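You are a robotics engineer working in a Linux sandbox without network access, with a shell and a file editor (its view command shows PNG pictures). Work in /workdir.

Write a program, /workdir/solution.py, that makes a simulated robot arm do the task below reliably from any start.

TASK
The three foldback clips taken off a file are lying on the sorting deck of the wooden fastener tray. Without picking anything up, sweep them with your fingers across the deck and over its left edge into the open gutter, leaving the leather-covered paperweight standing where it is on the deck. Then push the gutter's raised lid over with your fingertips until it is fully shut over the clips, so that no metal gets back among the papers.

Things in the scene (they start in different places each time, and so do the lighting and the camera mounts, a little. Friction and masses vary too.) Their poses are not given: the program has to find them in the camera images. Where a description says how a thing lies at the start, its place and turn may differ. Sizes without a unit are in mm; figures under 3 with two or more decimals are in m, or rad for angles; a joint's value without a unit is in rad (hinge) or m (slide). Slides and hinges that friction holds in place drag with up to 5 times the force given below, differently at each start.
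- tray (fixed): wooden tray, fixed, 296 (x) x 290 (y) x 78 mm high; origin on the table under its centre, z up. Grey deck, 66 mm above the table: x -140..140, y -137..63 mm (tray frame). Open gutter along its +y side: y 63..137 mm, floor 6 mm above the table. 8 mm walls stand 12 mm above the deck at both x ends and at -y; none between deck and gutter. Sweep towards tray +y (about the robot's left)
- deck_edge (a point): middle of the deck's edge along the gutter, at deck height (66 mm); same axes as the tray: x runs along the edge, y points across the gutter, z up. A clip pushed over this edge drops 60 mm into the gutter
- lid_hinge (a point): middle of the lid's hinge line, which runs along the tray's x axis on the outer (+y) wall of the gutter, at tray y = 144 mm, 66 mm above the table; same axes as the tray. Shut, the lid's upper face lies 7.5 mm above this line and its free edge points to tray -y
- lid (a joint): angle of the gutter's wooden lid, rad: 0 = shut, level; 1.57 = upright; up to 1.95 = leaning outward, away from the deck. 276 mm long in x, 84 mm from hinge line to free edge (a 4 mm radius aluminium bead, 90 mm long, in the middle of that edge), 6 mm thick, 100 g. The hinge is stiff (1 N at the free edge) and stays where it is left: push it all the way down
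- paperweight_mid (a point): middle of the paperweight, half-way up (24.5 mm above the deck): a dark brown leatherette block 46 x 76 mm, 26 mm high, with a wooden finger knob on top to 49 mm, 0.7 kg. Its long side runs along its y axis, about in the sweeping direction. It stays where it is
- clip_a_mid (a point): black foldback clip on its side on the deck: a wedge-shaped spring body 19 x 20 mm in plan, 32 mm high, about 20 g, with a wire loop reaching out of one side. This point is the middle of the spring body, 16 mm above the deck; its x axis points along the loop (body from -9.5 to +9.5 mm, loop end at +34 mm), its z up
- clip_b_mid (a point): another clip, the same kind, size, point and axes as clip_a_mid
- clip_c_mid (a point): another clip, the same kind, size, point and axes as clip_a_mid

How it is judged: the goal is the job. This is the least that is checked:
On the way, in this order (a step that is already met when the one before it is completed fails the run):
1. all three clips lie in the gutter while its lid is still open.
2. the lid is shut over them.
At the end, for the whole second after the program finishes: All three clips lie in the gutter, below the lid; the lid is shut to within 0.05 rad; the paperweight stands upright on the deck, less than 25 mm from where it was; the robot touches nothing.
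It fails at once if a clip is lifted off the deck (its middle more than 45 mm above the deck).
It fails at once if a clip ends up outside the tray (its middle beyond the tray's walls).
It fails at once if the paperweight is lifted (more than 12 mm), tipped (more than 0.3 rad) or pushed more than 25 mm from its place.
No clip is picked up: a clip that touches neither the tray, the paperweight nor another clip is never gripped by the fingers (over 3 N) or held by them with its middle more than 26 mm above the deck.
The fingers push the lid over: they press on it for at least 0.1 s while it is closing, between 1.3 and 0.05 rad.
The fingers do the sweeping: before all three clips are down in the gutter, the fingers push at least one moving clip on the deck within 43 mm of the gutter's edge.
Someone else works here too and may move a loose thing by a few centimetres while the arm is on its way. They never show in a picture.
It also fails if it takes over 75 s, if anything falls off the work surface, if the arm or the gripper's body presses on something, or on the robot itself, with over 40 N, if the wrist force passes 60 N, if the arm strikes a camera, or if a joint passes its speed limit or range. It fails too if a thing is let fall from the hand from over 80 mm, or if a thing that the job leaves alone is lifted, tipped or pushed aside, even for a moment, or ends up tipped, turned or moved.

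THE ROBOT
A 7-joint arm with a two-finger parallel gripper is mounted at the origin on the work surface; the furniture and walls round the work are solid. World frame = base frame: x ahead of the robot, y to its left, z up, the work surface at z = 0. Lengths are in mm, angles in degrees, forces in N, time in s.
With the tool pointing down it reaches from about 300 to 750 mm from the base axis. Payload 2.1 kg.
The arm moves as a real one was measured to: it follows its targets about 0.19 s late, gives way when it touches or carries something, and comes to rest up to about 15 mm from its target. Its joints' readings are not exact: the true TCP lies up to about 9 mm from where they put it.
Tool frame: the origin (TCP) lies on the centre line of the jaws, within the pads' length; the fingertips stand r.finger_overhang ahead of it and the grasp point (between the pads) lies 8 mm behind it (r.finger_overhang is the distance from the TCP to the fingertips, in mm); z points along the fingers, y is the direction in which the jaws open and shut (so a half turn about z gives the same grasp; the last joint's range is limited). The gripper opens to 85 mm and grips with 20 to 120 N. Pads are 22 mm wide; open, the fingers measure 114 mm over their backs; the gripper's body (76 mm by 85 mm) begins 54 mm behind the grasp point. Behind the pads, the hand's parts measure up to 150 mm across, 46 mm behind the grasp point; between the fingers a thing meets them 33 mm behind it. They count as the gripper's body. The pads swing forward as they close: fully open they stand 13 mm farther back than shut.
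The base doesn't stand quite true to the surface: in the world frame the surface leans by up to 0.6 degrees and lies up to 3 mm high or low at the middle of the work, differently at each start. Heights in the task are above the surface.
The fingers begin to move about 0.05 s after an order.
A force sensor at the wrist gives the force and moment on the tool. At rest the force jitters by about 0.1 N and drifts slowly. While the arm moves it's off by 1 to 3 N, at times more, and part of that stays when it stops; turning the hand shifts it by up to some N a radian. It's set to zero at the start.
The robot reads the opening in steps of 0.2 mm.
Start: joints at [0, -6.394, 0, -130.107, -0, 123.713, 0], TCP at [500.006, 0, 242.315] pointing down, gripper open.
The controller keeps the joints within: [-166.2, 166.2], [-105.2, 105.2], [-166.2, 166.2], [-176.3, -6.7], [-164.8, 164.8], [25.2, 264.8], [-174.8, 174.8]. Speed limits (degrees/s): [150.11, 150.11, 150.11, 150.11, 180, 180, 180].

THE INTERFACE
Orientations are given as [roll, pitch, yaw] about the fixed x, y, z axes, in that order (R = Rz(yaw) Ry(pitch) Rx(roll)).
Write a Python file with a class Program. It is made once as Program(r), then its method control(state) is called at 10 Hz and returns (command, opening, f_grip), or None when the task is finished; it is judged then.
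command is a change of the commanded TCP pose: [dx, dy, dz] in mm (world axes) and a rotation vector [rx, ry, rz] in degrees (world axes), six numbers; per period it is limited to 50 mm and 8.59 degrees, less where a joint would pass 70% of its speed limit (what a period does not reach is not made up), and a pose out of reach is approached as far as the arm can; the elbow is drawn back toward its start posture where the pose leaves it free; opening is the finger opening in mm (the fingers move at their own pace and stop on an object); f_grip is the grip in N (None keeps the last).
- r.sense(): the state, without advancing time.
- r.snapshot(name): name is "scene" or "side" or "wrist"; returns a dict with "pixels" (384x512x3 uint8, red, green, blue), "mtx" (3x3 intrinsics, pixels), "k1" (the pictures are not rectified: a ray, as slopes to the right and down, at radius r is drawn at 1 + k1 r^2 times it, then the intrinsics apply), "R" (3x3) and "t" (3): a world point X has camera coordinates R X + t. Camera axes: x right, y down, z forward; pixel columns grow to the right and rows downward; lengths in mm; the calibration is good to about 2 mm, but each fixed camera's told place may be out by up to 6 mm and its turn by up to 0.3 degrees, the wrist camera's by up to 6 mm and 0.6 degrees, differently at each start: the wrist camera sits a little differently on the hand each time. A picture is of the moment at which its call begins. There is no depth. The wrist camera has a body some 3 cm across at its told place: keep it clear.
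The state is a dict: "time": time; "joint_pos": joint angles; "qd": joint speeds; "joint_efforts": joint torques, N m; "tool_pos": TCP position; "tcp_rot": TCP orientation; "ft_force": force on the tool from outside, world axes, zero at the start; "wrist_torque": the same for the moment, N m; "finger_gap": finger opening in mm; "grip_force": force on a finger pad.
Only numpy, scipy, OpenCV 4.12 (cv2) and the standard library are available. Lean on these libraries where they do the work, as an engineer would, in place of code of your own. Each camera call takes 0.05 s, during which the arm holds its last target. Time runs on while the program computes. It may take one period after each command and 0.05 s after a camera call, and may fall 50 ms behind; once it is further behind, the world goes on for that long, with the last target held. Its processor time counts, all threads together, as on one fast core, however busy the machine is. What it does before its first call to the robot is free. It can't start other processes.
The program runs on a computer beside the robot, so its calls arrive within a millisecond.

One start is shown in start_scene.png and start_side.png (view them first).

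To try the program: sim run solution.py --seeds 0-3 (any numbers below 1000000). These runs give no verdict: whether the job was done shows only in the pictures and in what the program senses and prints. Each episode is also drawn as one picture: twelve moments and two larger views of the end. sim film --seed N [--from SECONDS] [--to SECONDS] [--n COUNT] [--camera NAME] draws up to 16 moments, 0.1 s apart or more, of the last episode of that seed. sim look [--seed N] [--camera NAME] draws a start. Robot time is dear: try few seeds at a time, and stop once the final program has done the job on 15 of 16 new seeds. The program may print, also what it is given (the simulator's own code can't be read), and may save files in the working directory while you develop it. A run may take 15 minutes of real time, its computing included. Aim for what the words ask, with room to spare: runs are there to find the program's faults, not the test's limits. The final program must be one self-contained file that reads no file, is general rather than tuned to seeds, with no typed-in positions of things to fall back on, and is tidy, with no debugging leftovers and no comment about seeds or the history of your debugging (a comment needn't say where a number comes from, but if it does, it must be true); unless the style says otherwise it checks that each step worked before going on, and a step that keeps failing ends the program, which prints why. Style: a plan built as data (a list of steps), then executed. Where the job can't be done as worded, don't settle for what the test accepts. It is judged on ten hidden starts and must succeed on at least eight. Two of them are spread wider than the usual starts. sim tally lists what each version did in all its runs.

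View /workdir/start_scene.png

View /workdir/start_side.png

```bash
cd /workdir; ls -la; sim --help; sim run --help; sim look --help; sim film --help; nproc; python3 -V
```

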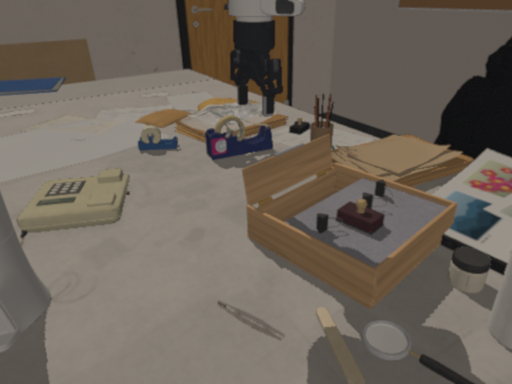

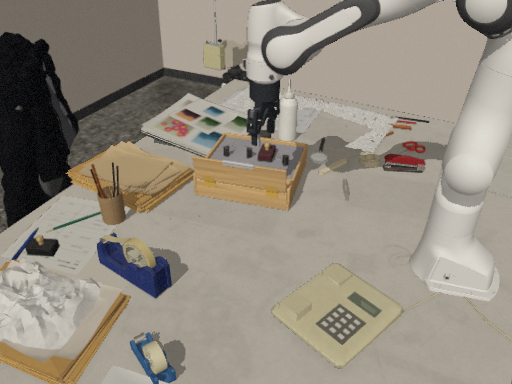

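```text
total 516
drwxr-xr-x  3 agent agent   4096 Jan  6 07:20 .
drwxr-xr-x 23 root  root    4096 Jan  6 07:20 ..
drwxr-xr-x  2 agent agent   4096 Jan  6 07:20 pics
-rw-r--r--  1 agent agent 208750 Jan  1  1970 start_scene.png
-rw-r--r--  1 agent agent 305214 Jan  1  1970 start_side.png
usage: sim [-h] {run,look,film,tally} ...

positional arguments:
  {run,look,film,tally}

options:
  -h, --help            show this help message and exit
usage: sim run [-h] [--seeds SEEDS] [--film] program

positional arguments:
  program

options:
  -h, --help     show this help message and exit
  --seeds SEEDS
  --film
usage: sim look [-h] [--seed SEED] [--camera CAMERA]

options:
  -h, --help       show this help message and exit
  --seed SEED
  --camera CAMERA
usage: sim film [-h] [--seed SEED] [--from START] [--to STOP] [--n N]
                [--camera CAMERA]

options:
  -h, --help       show this help message and exit
  --seed SEED
  --from START
  --to STOP
  --n N
  --camera CAMERA
4
Python 3.13.15
```

```bash
cd /workdir; mkdir -p dev; cat > dev/probe.py <<'E'
import numpy as np, pickle, time
class Program:
    def __init__(s,r):
        s.r=r
        d={n:r.snapshot(n) for n in ("scene","side","wrist")}
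        d['state']=r.sense()
        print(d['state'], r.finger_overhang, [a for a in dir(r) if not a.startswith('_')])
        for n in ("scene","side","wrist"):
            print(n,{k:v for k,v in d[n].items() if k!='pixels'}, -np.array(d[n]['R']).T@np.array(d[n]['t']))
        pickle.dump(d,open('/workdir/dev/p_%d.pkl'%int(time.time()*1000),'wb'))
    def control(s,st): return None
E
sim run dev/probe.py --seeds 0-1; ls dev pics; sim look --seed 2 --camera wrist; sim tally
```

```text
seed 0: ran (1.45 s)
  peaks (forces smoothed over 0.04 s; joint_speed as a share of its limit): {'wrist_N': 0.03, 'joint_speed': 0.0}
  printed:
    {'time': 0.15, 'joint_pos': array([-4.84357799e-04, -6.19969716e+00, -8.96332859e-05, -1.30098804e+02,
           -6.00554651e-05,  1.23722973e+02,  1.95279517e-04]), 'qd': array([-0.21526837, -0.10826145,  0.01062528, -0.10894174,  0.08421232,
           -0.09834747,  0.0829434 ]), 'joint_efforts': array([ -0.17826388, -27.17834976,  -0.25935421,  23.14874034,
             0.68697915,   2.5675246 ,   0.07597888]), 'tool_pos': array([ 4.99803746e+02, -5.17053655e-03,  2.40699728e+02]), 'tcp_rot': array([ 1.79999959e+02,  1.76133690e-01, -7.35375922e-04]), 'ft_force': array([ 0.00425534,  0.06474358, -0.03541555]), 'wrist_torque': array([-0.00424114, -0.0135823 ,  0.00572114]), 'grip_force': 0.0, 'finger_gap': 85.491} 11.0 ['PlanningError', 'finger_overhang', 'sense', 'snapshot']
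    scene {'mtx': array([[392.72160319,   0.        , 258.6896966 ],
           [  0.        , 392.72160319, 190.61948045],
           [  0.        ,   0.        ,   1.        ]]), 'k1': 0.034174474161561455, 'R': array([[ 0.8265025 , -0.56196905, -0.03293041],
           [-0.26143643, -0.33137891, -0.90655337],
           [ 0.49854249,  0.75787783, -0.42080468]]), 't': array([-419.31047266,  203.93089868,  630.58579391])} [  85.50230503 -645.96810101  436.41963259]
    side {'mtx': array([[466.25983551,   0.        , 251.91870721],
           [  0.        , 466.25983551, 191.11603008],
           [  0.        ,   0.        ,   1.        ]]), 'k1': -0.114910453692717, 'R': array([[-0.90803505, -0.41863918, -0.01461489],
           [-0.21463444,  0.49494018, -0.84200135],
           [ 0.35972825, -0.76142988, -0.53927741]]), 't': array([ 458.08900468,  183.85532978, 1185.62622813])} [  28.91931287 1003.54784772  800.88280167]
    wrist {'mtx': array([[270.30755696,   0.        , 256.20163929],
           [  0.        , 270.30755696, 191.95998015],
           [  0.        ,   0.        ,   1.        ]]), 'k1': -0.03233112139895364, 'R': array([[ 2.94611843e-04,  9.99999924e-01, -2.53798185e-04],
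           [ 9.60571085e-01, -2.12431000e-04,  2.78034432e-01],
           [ 2.78034357e-01, -3.25703435e-04, -9.60571075e-01]]), 't': array([  20.86392845, -515.69524892,  239.60197927])} [428.73821593 -20.89543734 373.54106151]
seed 1: ran (1.45 s)
  peaks (forces smoothed over 0.04 s; joint_speed as a share of its limit): {'wrist_N': 0.02, 'joint_speed': 0.0}
  printed:
    {'time': 0.15, 'joint_pos': array([-2.87839996e-04, -6.19852502e+00, -1.25939637e-04, -1.30098579e+02,
           -9.54927240e-05,  1.23722675e+02,  3.94299880e-04]), 'qd': array([-0.12650811, -0.00678923,  0.08983626,  0.20997052, -0.10223752,
            0.26131178, -0.00591012]), 'joint_efforts': array([ 3.95611336e-02, -2.68991847e+01, -1.01313014e-01,  2.33444456e+01,
            6.68236198e-01,  2.49536081e+00,  1.71211895e-02]), 'tool_pos': array([ 4.99802087e+02, -3.87317109e-03,  2.40690824e+02]), 'tcp_rot': array([ 1.79999933e+02,  1.77378586e-01, -7.54287732e-04]), 'ft_force': array([ 0.04123894,  0.02795177, -0.00039848]), 'wrist_torque': array([-0.00388478,  0.00568004, -0.00641634]), 'grip_force': 0.0, 'finger_gap': 85.491} 11.0 ['PlanningError', 'finger_overhang', 'sense', 'snapshot']
    scene {'mtx': array([[392.72160319,   0.        , 258.6896966 ],
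           [  0.        , 392.72160319, 190.61948045],
           [  0.        ,   0.        ,   1.        ]]), 'k1': 0.034174474161561455, 'R': array([[ 0.8245188 , -0.56575657, -0.00939401],
           [-0.25083224, -0.35057391, -0.90231985],
           [ 0.50720009,  0.746336  , -0.43096477]]), 't': array([-436.16108134,  207.57858144,  604.16917865])} [ 105.25574889 -624.90257369  443.58060541]
    side {'mtx': array([[466.25983551,   0.        , 251.91870721],
           [  0.        , 466.25983551, 191.11603008],
           [  0.        ,   0.        ,   1.        ]]), 'k1': -0.114910453692717, 'R': array([[-0.91538863, -0.40256827,  0.00156421],
           [-0.22386499,  0.50580324, -0.83309516],
           [ 0.33458649, -0.76295601, -0.55312748]]), 't': array([ 455.33312638,  181.54390792, 1208.395168  ])} [  53.13539274 1013.42952287  818.92768957]
    wrist {'mtx': array([[270.30755696,   0.        , 256.20163929],
           [  0.        , 270.30755696, 191.95998015],
           [  0.        ,   0.        ,   1.        ]]), 'k1': -0.03233112139895364, 'R': array([[ 2.94327908e-04,  9.99999925e-01, -2.53689270e-04],
           [ 9.60576982e-01, -2.12195446e-04,  2.78014057e-01],
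           [ 2.78013983e-01, -3.25515369e-04, -9.60576972e-01]]), 't': array([  20.85771711, -515.69174975,  239.60669889])} [428.74147315 -20.88914732 373.53552442]
2 run
dev:
p_1799220068569.pkl
probe.py

pics:
picture: /workdir/pics/look_1.png
version 1, dev/probe.py: 2 runs, on seeds 0-1; peak wrist force 0 N, highest fall 0 mm, largest shift of a thing to be left alone 0 mm
The program as it stands hasn't run.
```

View /workdir/pics/look_1.png

```bash
cd /workdir; ls dev pics; for s in 0 1 3 4 5 6; do sim look --seed $s --camera wrist; done;  for s in 0 1 2 3 4 5; do sim look --seed $s --camera scene; done; python3 -c "
import cv2;print(cv2.imread('pics/look_1.png').shape)"
```

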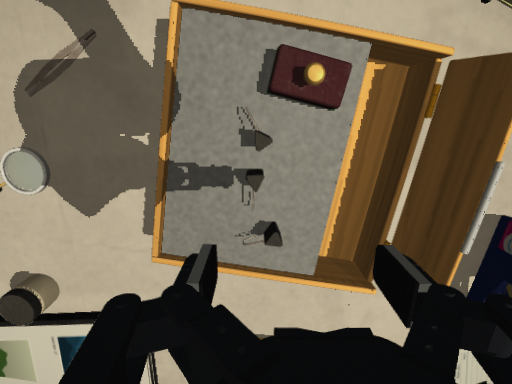

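```text
dev:
p_1799220068569.pkl
probe.py

pics:
look_1.png
picture: /workdir/pics/look_2.png
picture: /workdir/pics/look_3.png
picture: /workdir/pics/look_4.png
picture: /workdir/pics/look_5.png
picture: /workdir/pics/look_6.png
picture: /workdir/pics/look_7.png
picture: /workdir/pics/look_8.png
picture: /workdir/pics/look_9.png
picture: /workdir/pics/look_10.png
picture: /workdir/pics/look_11.png
picture: /workdir/pics/look_12.png
picture: /workdir/pics/look_13.png
(384, 512, 3)
```

```bash
cd /workdir; python3 -c "
import cv2,numpy as np
I=[cv2.imread('pics/look_%d.png'%i) for i in range(2,14)]
cv2.imwrite('dev/a.png',np.vstack([np.hstack(I[0:3]),np.hstack(I[3:6])]))
cv2.imwrite('dev/b.png',np.vstack([np.hstack(I[6:9]),np.hstack(I[9:12])]))"
```

View /workdir/dev/a.png

View /workdir/dev/b.png

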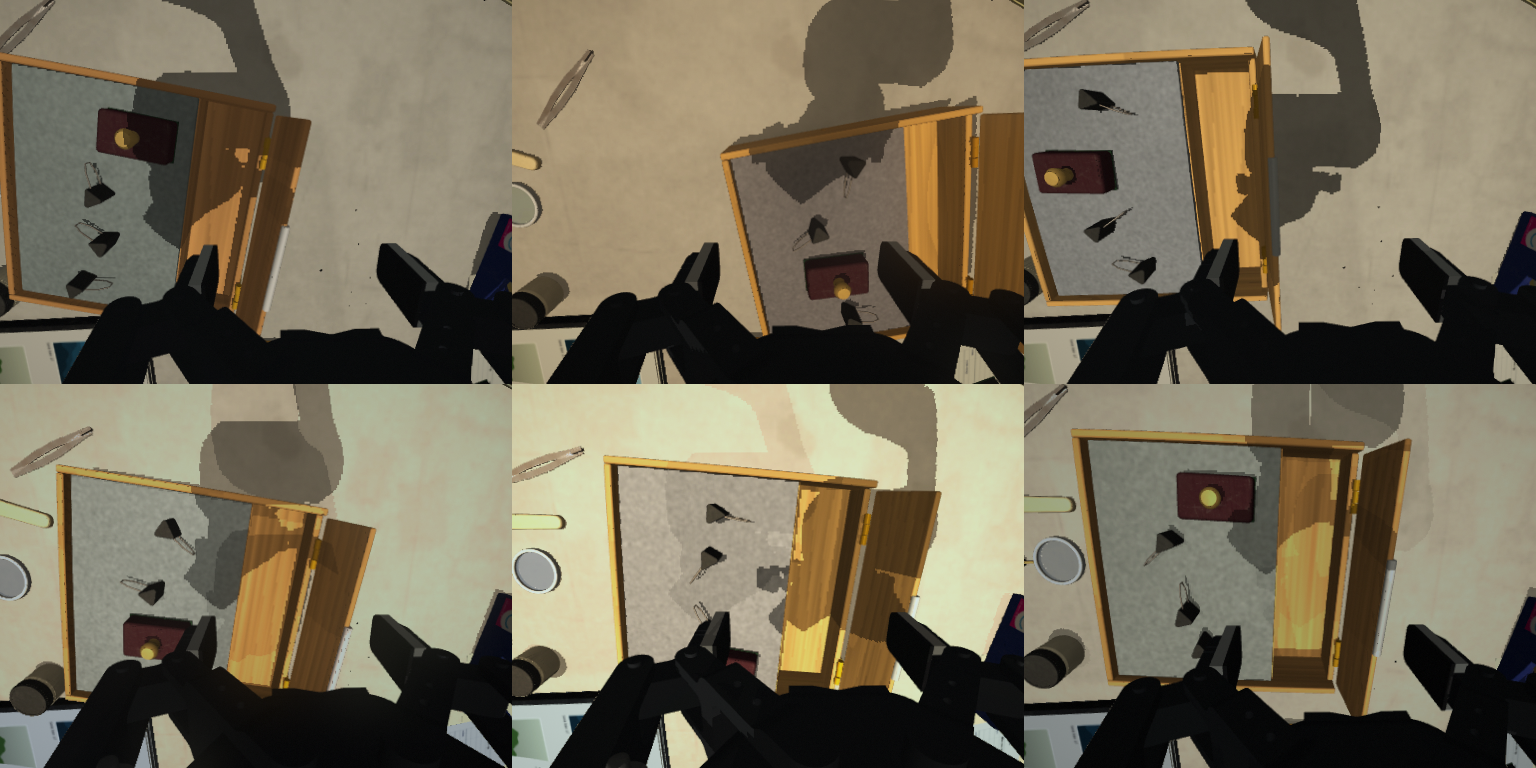

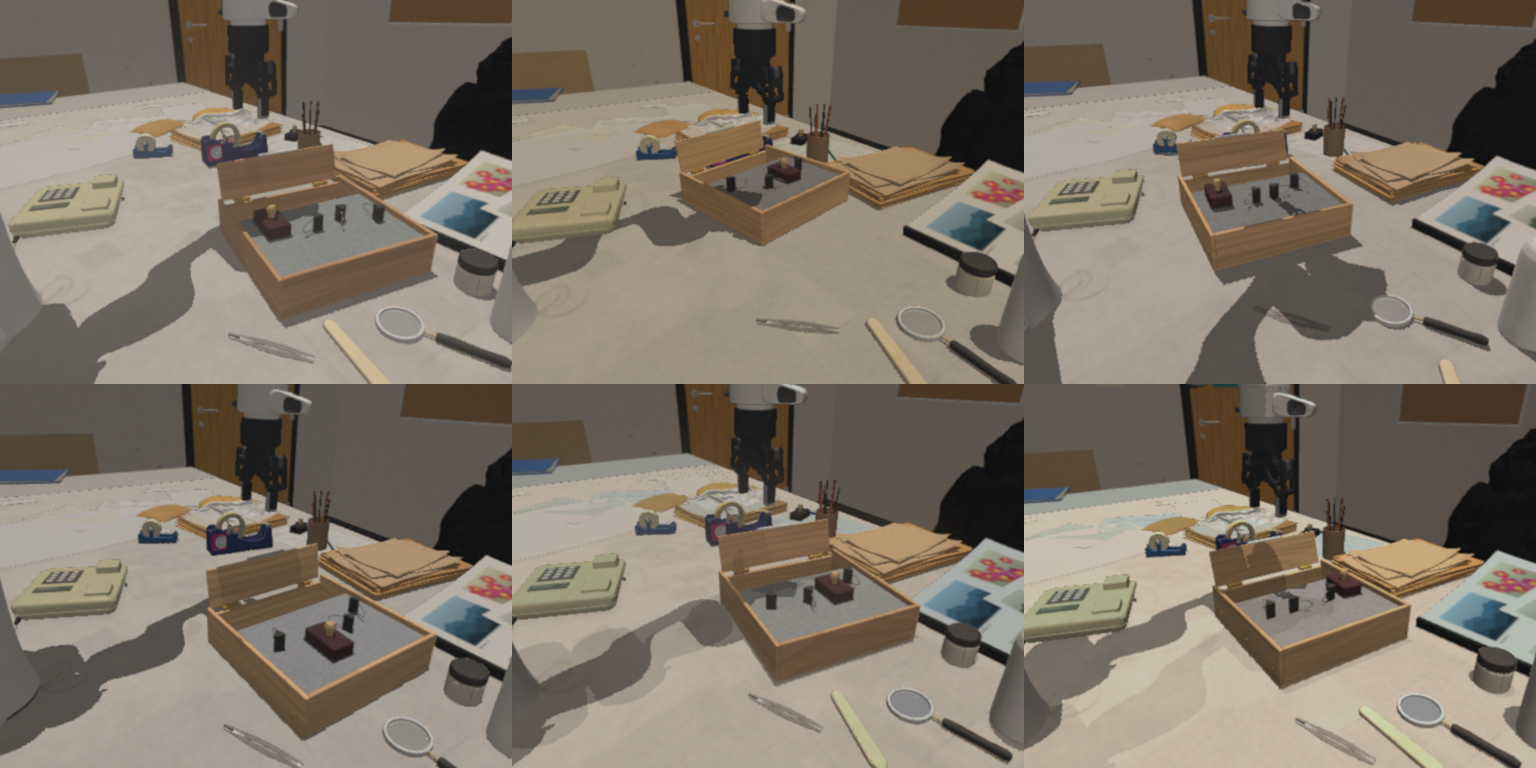

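```bash
cd /workdir; python3 -c "
import cv2,numpy as np
I=[cv2.imread('pics/look_%d.png'%i).astype(np.float32) for i in range(2,11)]
W=[np.clip(np.log((i[...,2]+4)/(i[...,0]+4))*180+40,0,255).astype(np.uint8) for i in I]
cv2.imwrite('dev/a.png',np.vstack([np.hstack(W[0:3]),np.hstack(W[3:6]),np.hstack(W[6:9])]))
I=[cv2.imread('pics/look_%d.png'%i) for i in (1,2,3,4,5,6)]
C=[I[0][90:260,180:350],I[1][140:310,20:190],I[2][140:310,260:430],I[3][80:250,10:180],I[4][110:280,90:260],I[5][100:270,130:300]]
C=[cv2.resize(c,None,fx=3,fy=3,interpolation=cv2.INTER_NEAREST) for c in C]
cv2.imwrite('dev/b.png',np.vstack([np.hstack(C[:3]),np.hstack(C[3:])]))
"
```

View /workdir/dev/a.png

View /workdir/dev/b.png

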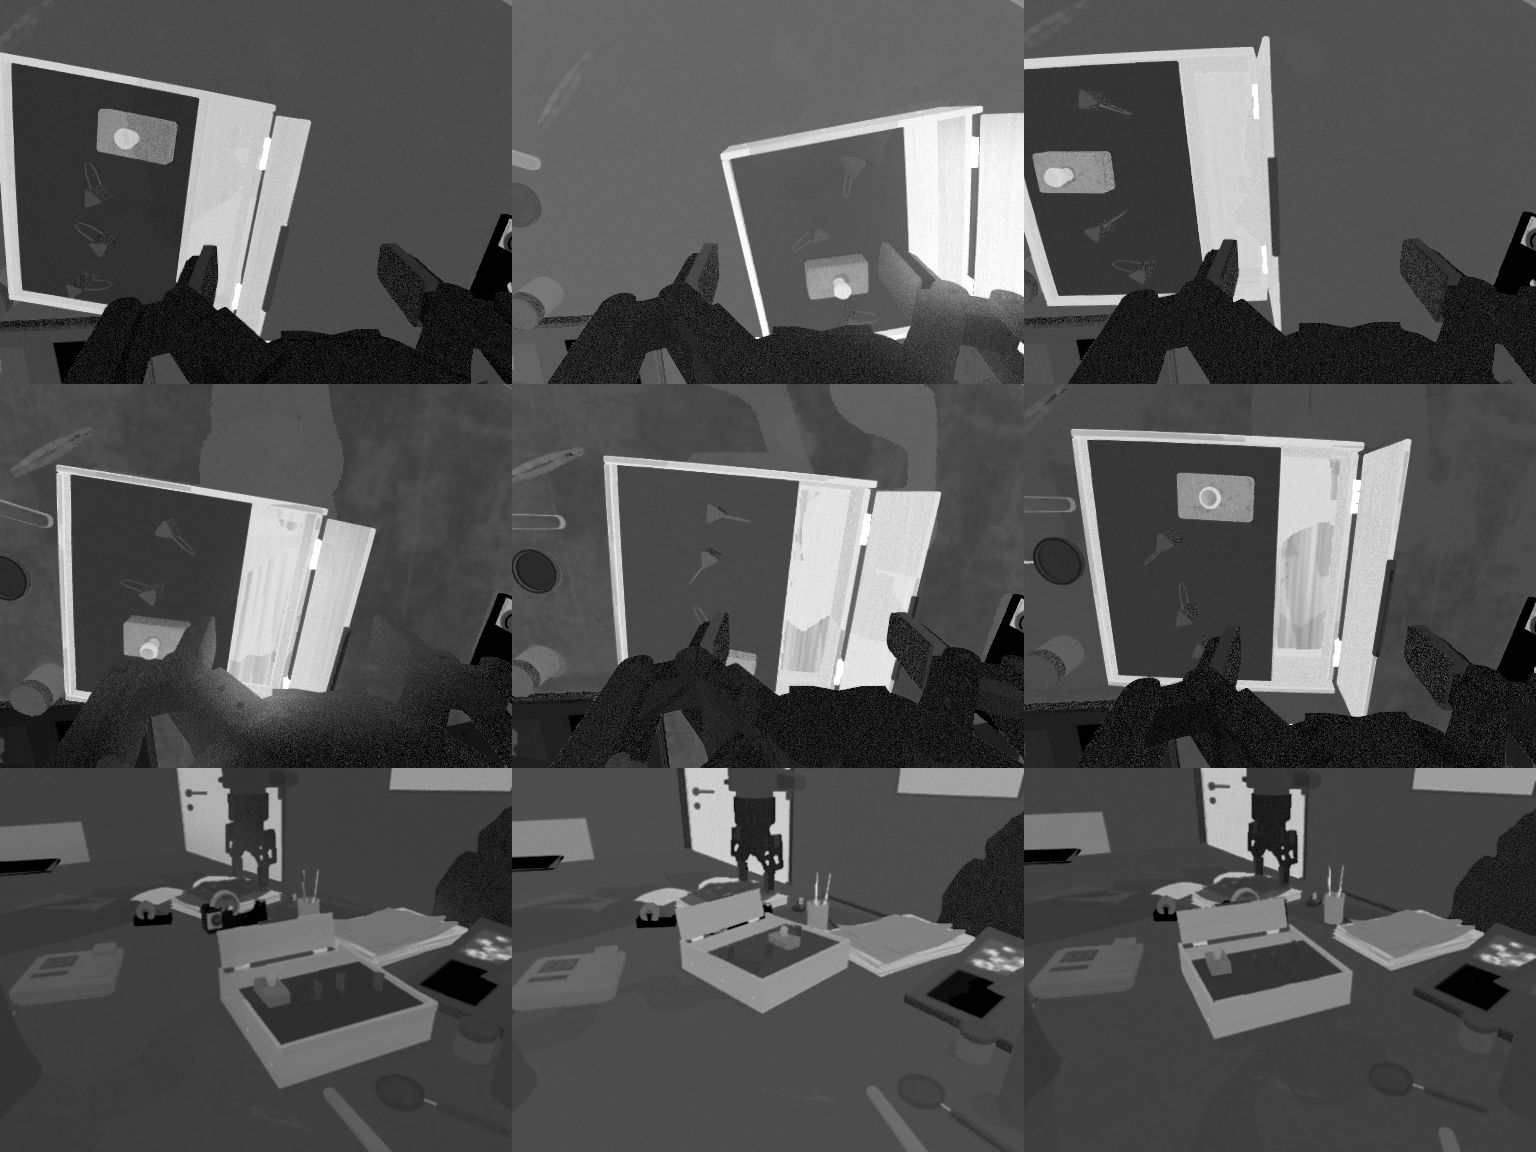

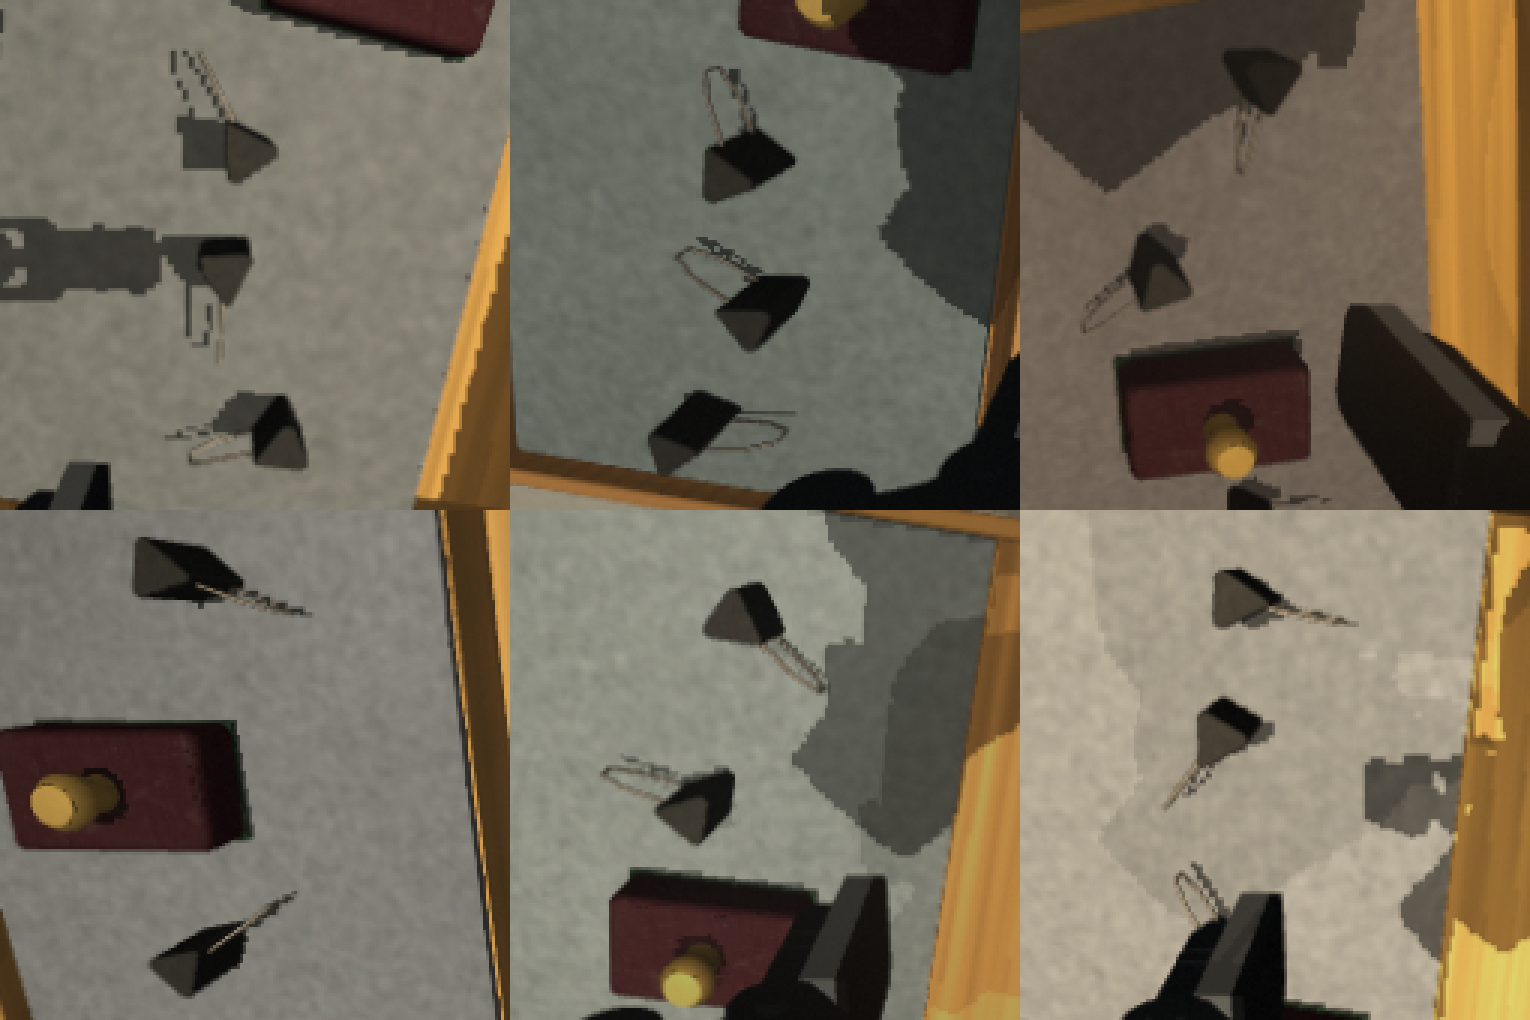

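```bash
cd /workdir; cat > dev/base.py <<'E'
import numpy as np, cv2
from collections import deque
from scipy.spatial.transform import Rotation
from scipy.optimize import least_squares
DT=0.1
def rot_z(a):
    c,s=np.cos(a),np.sin(a); return np.array([[c,-s,0],[s,c,0],[0,0,1.]])
class View:
    def __init__(s,d):
        s.rgb=d['pixels'].astype(np.float32); s.K=np.array(d['mtx']); s.k1=d['k1']; s.R=np.array(d['R']); s.t=np.array(d['t'])
        s.eye=-s.R.T@s.t
        s.warm=np.log((s.rgb[...,0]+4)/(s.rgb[...,2]+4))
    def project(s,X):
        c=X@s.R.T+s.t; n=c[...,:2]/np.maximum(c[...,2:],1)
        r2=np.minimum((n**2).sum(-1,keepdims=True),2.0)
        return n*(1+s.k1*r2)*s.K[[0,1],[0,1]]+s.K[:2,2]
    def sample(s,img,X):
        uv=s.project(X).astype(np.float32)
        return cv2.remap(img,uv[...,0],uv[...,1],cv2.INTER_LINEAR,borderMode=cv2.BORDER_CONSTANT,borderValue=(np.nan,)*4)
def coarse(views):
    cell=4.
    xs=np.arange(100,1000,cell); ys=np.arange(-520,520,cell)
    G=np.stack([*np.meshgrid(xs,ys),np.full((len(ys),len(xs)),72.)],-1)
    tot=0
    for v in views:
        w=v.warm-np.median(v.warm)
        w=np.clip(w/np.percentile(w,97)*2-1,-1,1)
        w[v.rgb.max(-1)<30]=np.nan
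        tot=tot+np.nan_to_num(v.sample(w.astype(np.float32),G),nan=-0.3)
    o=np.arange(-55,56)*cell; O=np.stack(np.meshgrid(o,o),-1)
    best=(-9,)
    for a in np.radians(np.arange(-45,46,3)):
        x,y=np.moveaxis(O@rot_z(a)[:2,:2],-1,0)
        deck=(abs(x)<138)&(y>-135)&(y<60); inner=(abs(x)<118)&(y>-115)&(y<40)
        rim=(abs(x)<149)&(y>-146)&(y<75)&~deck; gut=(abs(x)<148)&(y>=75)&(y<135)
        T=rim/rim.sum()+.5*gut/gut.sum()-(deck&~inner)/(deck&~inner).sum()-.5*inner/inner.sum()
        _,m,_,l=cv2.minMaxLoc(cv2.matchTemplate(tot.astype(np.float32),T.astype(np.float32),cv2.TM_CCORR))
        if m>best[0]: best=(m,xs[l[0]+55],ys[l[1]+55],a)
    return best
E
cat > dev/t0.py <<'E'
import sys; sys.path.insert(0,'dev')
from base import *; import pickle,glob,time
d=pickle.load(open(glob.glob('dev/p_*.pkl')[0],'rb'))
for n in (['wrist'],['scene'],['wrist','scene']):
    t=time.time();print(n,coarse([View(d[k]) for k in n]),time.time()-t)
for i in range(1,8):
    w=dict(d['wrist']); w['pixels']=cv2.imread('pics/look_%d.png'%i)[...,::-1]
    print(i,np.round(coarse([View(w)]),2))
E
python3 dev/t0.py
```

```text
['wrist'] (1.6940703392028809, np.float64(588.0), np.float64(96.0), np.float64(0.20943951023931956)) 0.03800153732299805
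['scene'] (1.5416722297668457, np.float64(584.0), np.float64(104.0), np.float64(0.20943951023931956)) 0.03315615653991699
['wrist', 'scene'] (3.0617597103118896, np.float64(584.0), np.float64(96.0), np.float64(0.20943951023931956)) 0.04626965522766113
1 [ 2.56e+00  4.84e+02  1.60e+01 -1.60e-01]
2 [ 1.81e+00  5.40e+02 -1.72e+02 -2.10e-01]
3 [1.69e+00 5.88e+02 9.60e+01 2.10e-01]
4 [   1.87  516.   -184.      0.  ]
5 [ 1.88e+00  5.60e+02 -1.08e+02 -1.60e-01]
6 [ 1.95e+00  5.44e+02 -6.00e+01 -1.00e-01]
7 [ 2.04e+00  5.16e+02 -9.20e+01 -5.00e-02]
```

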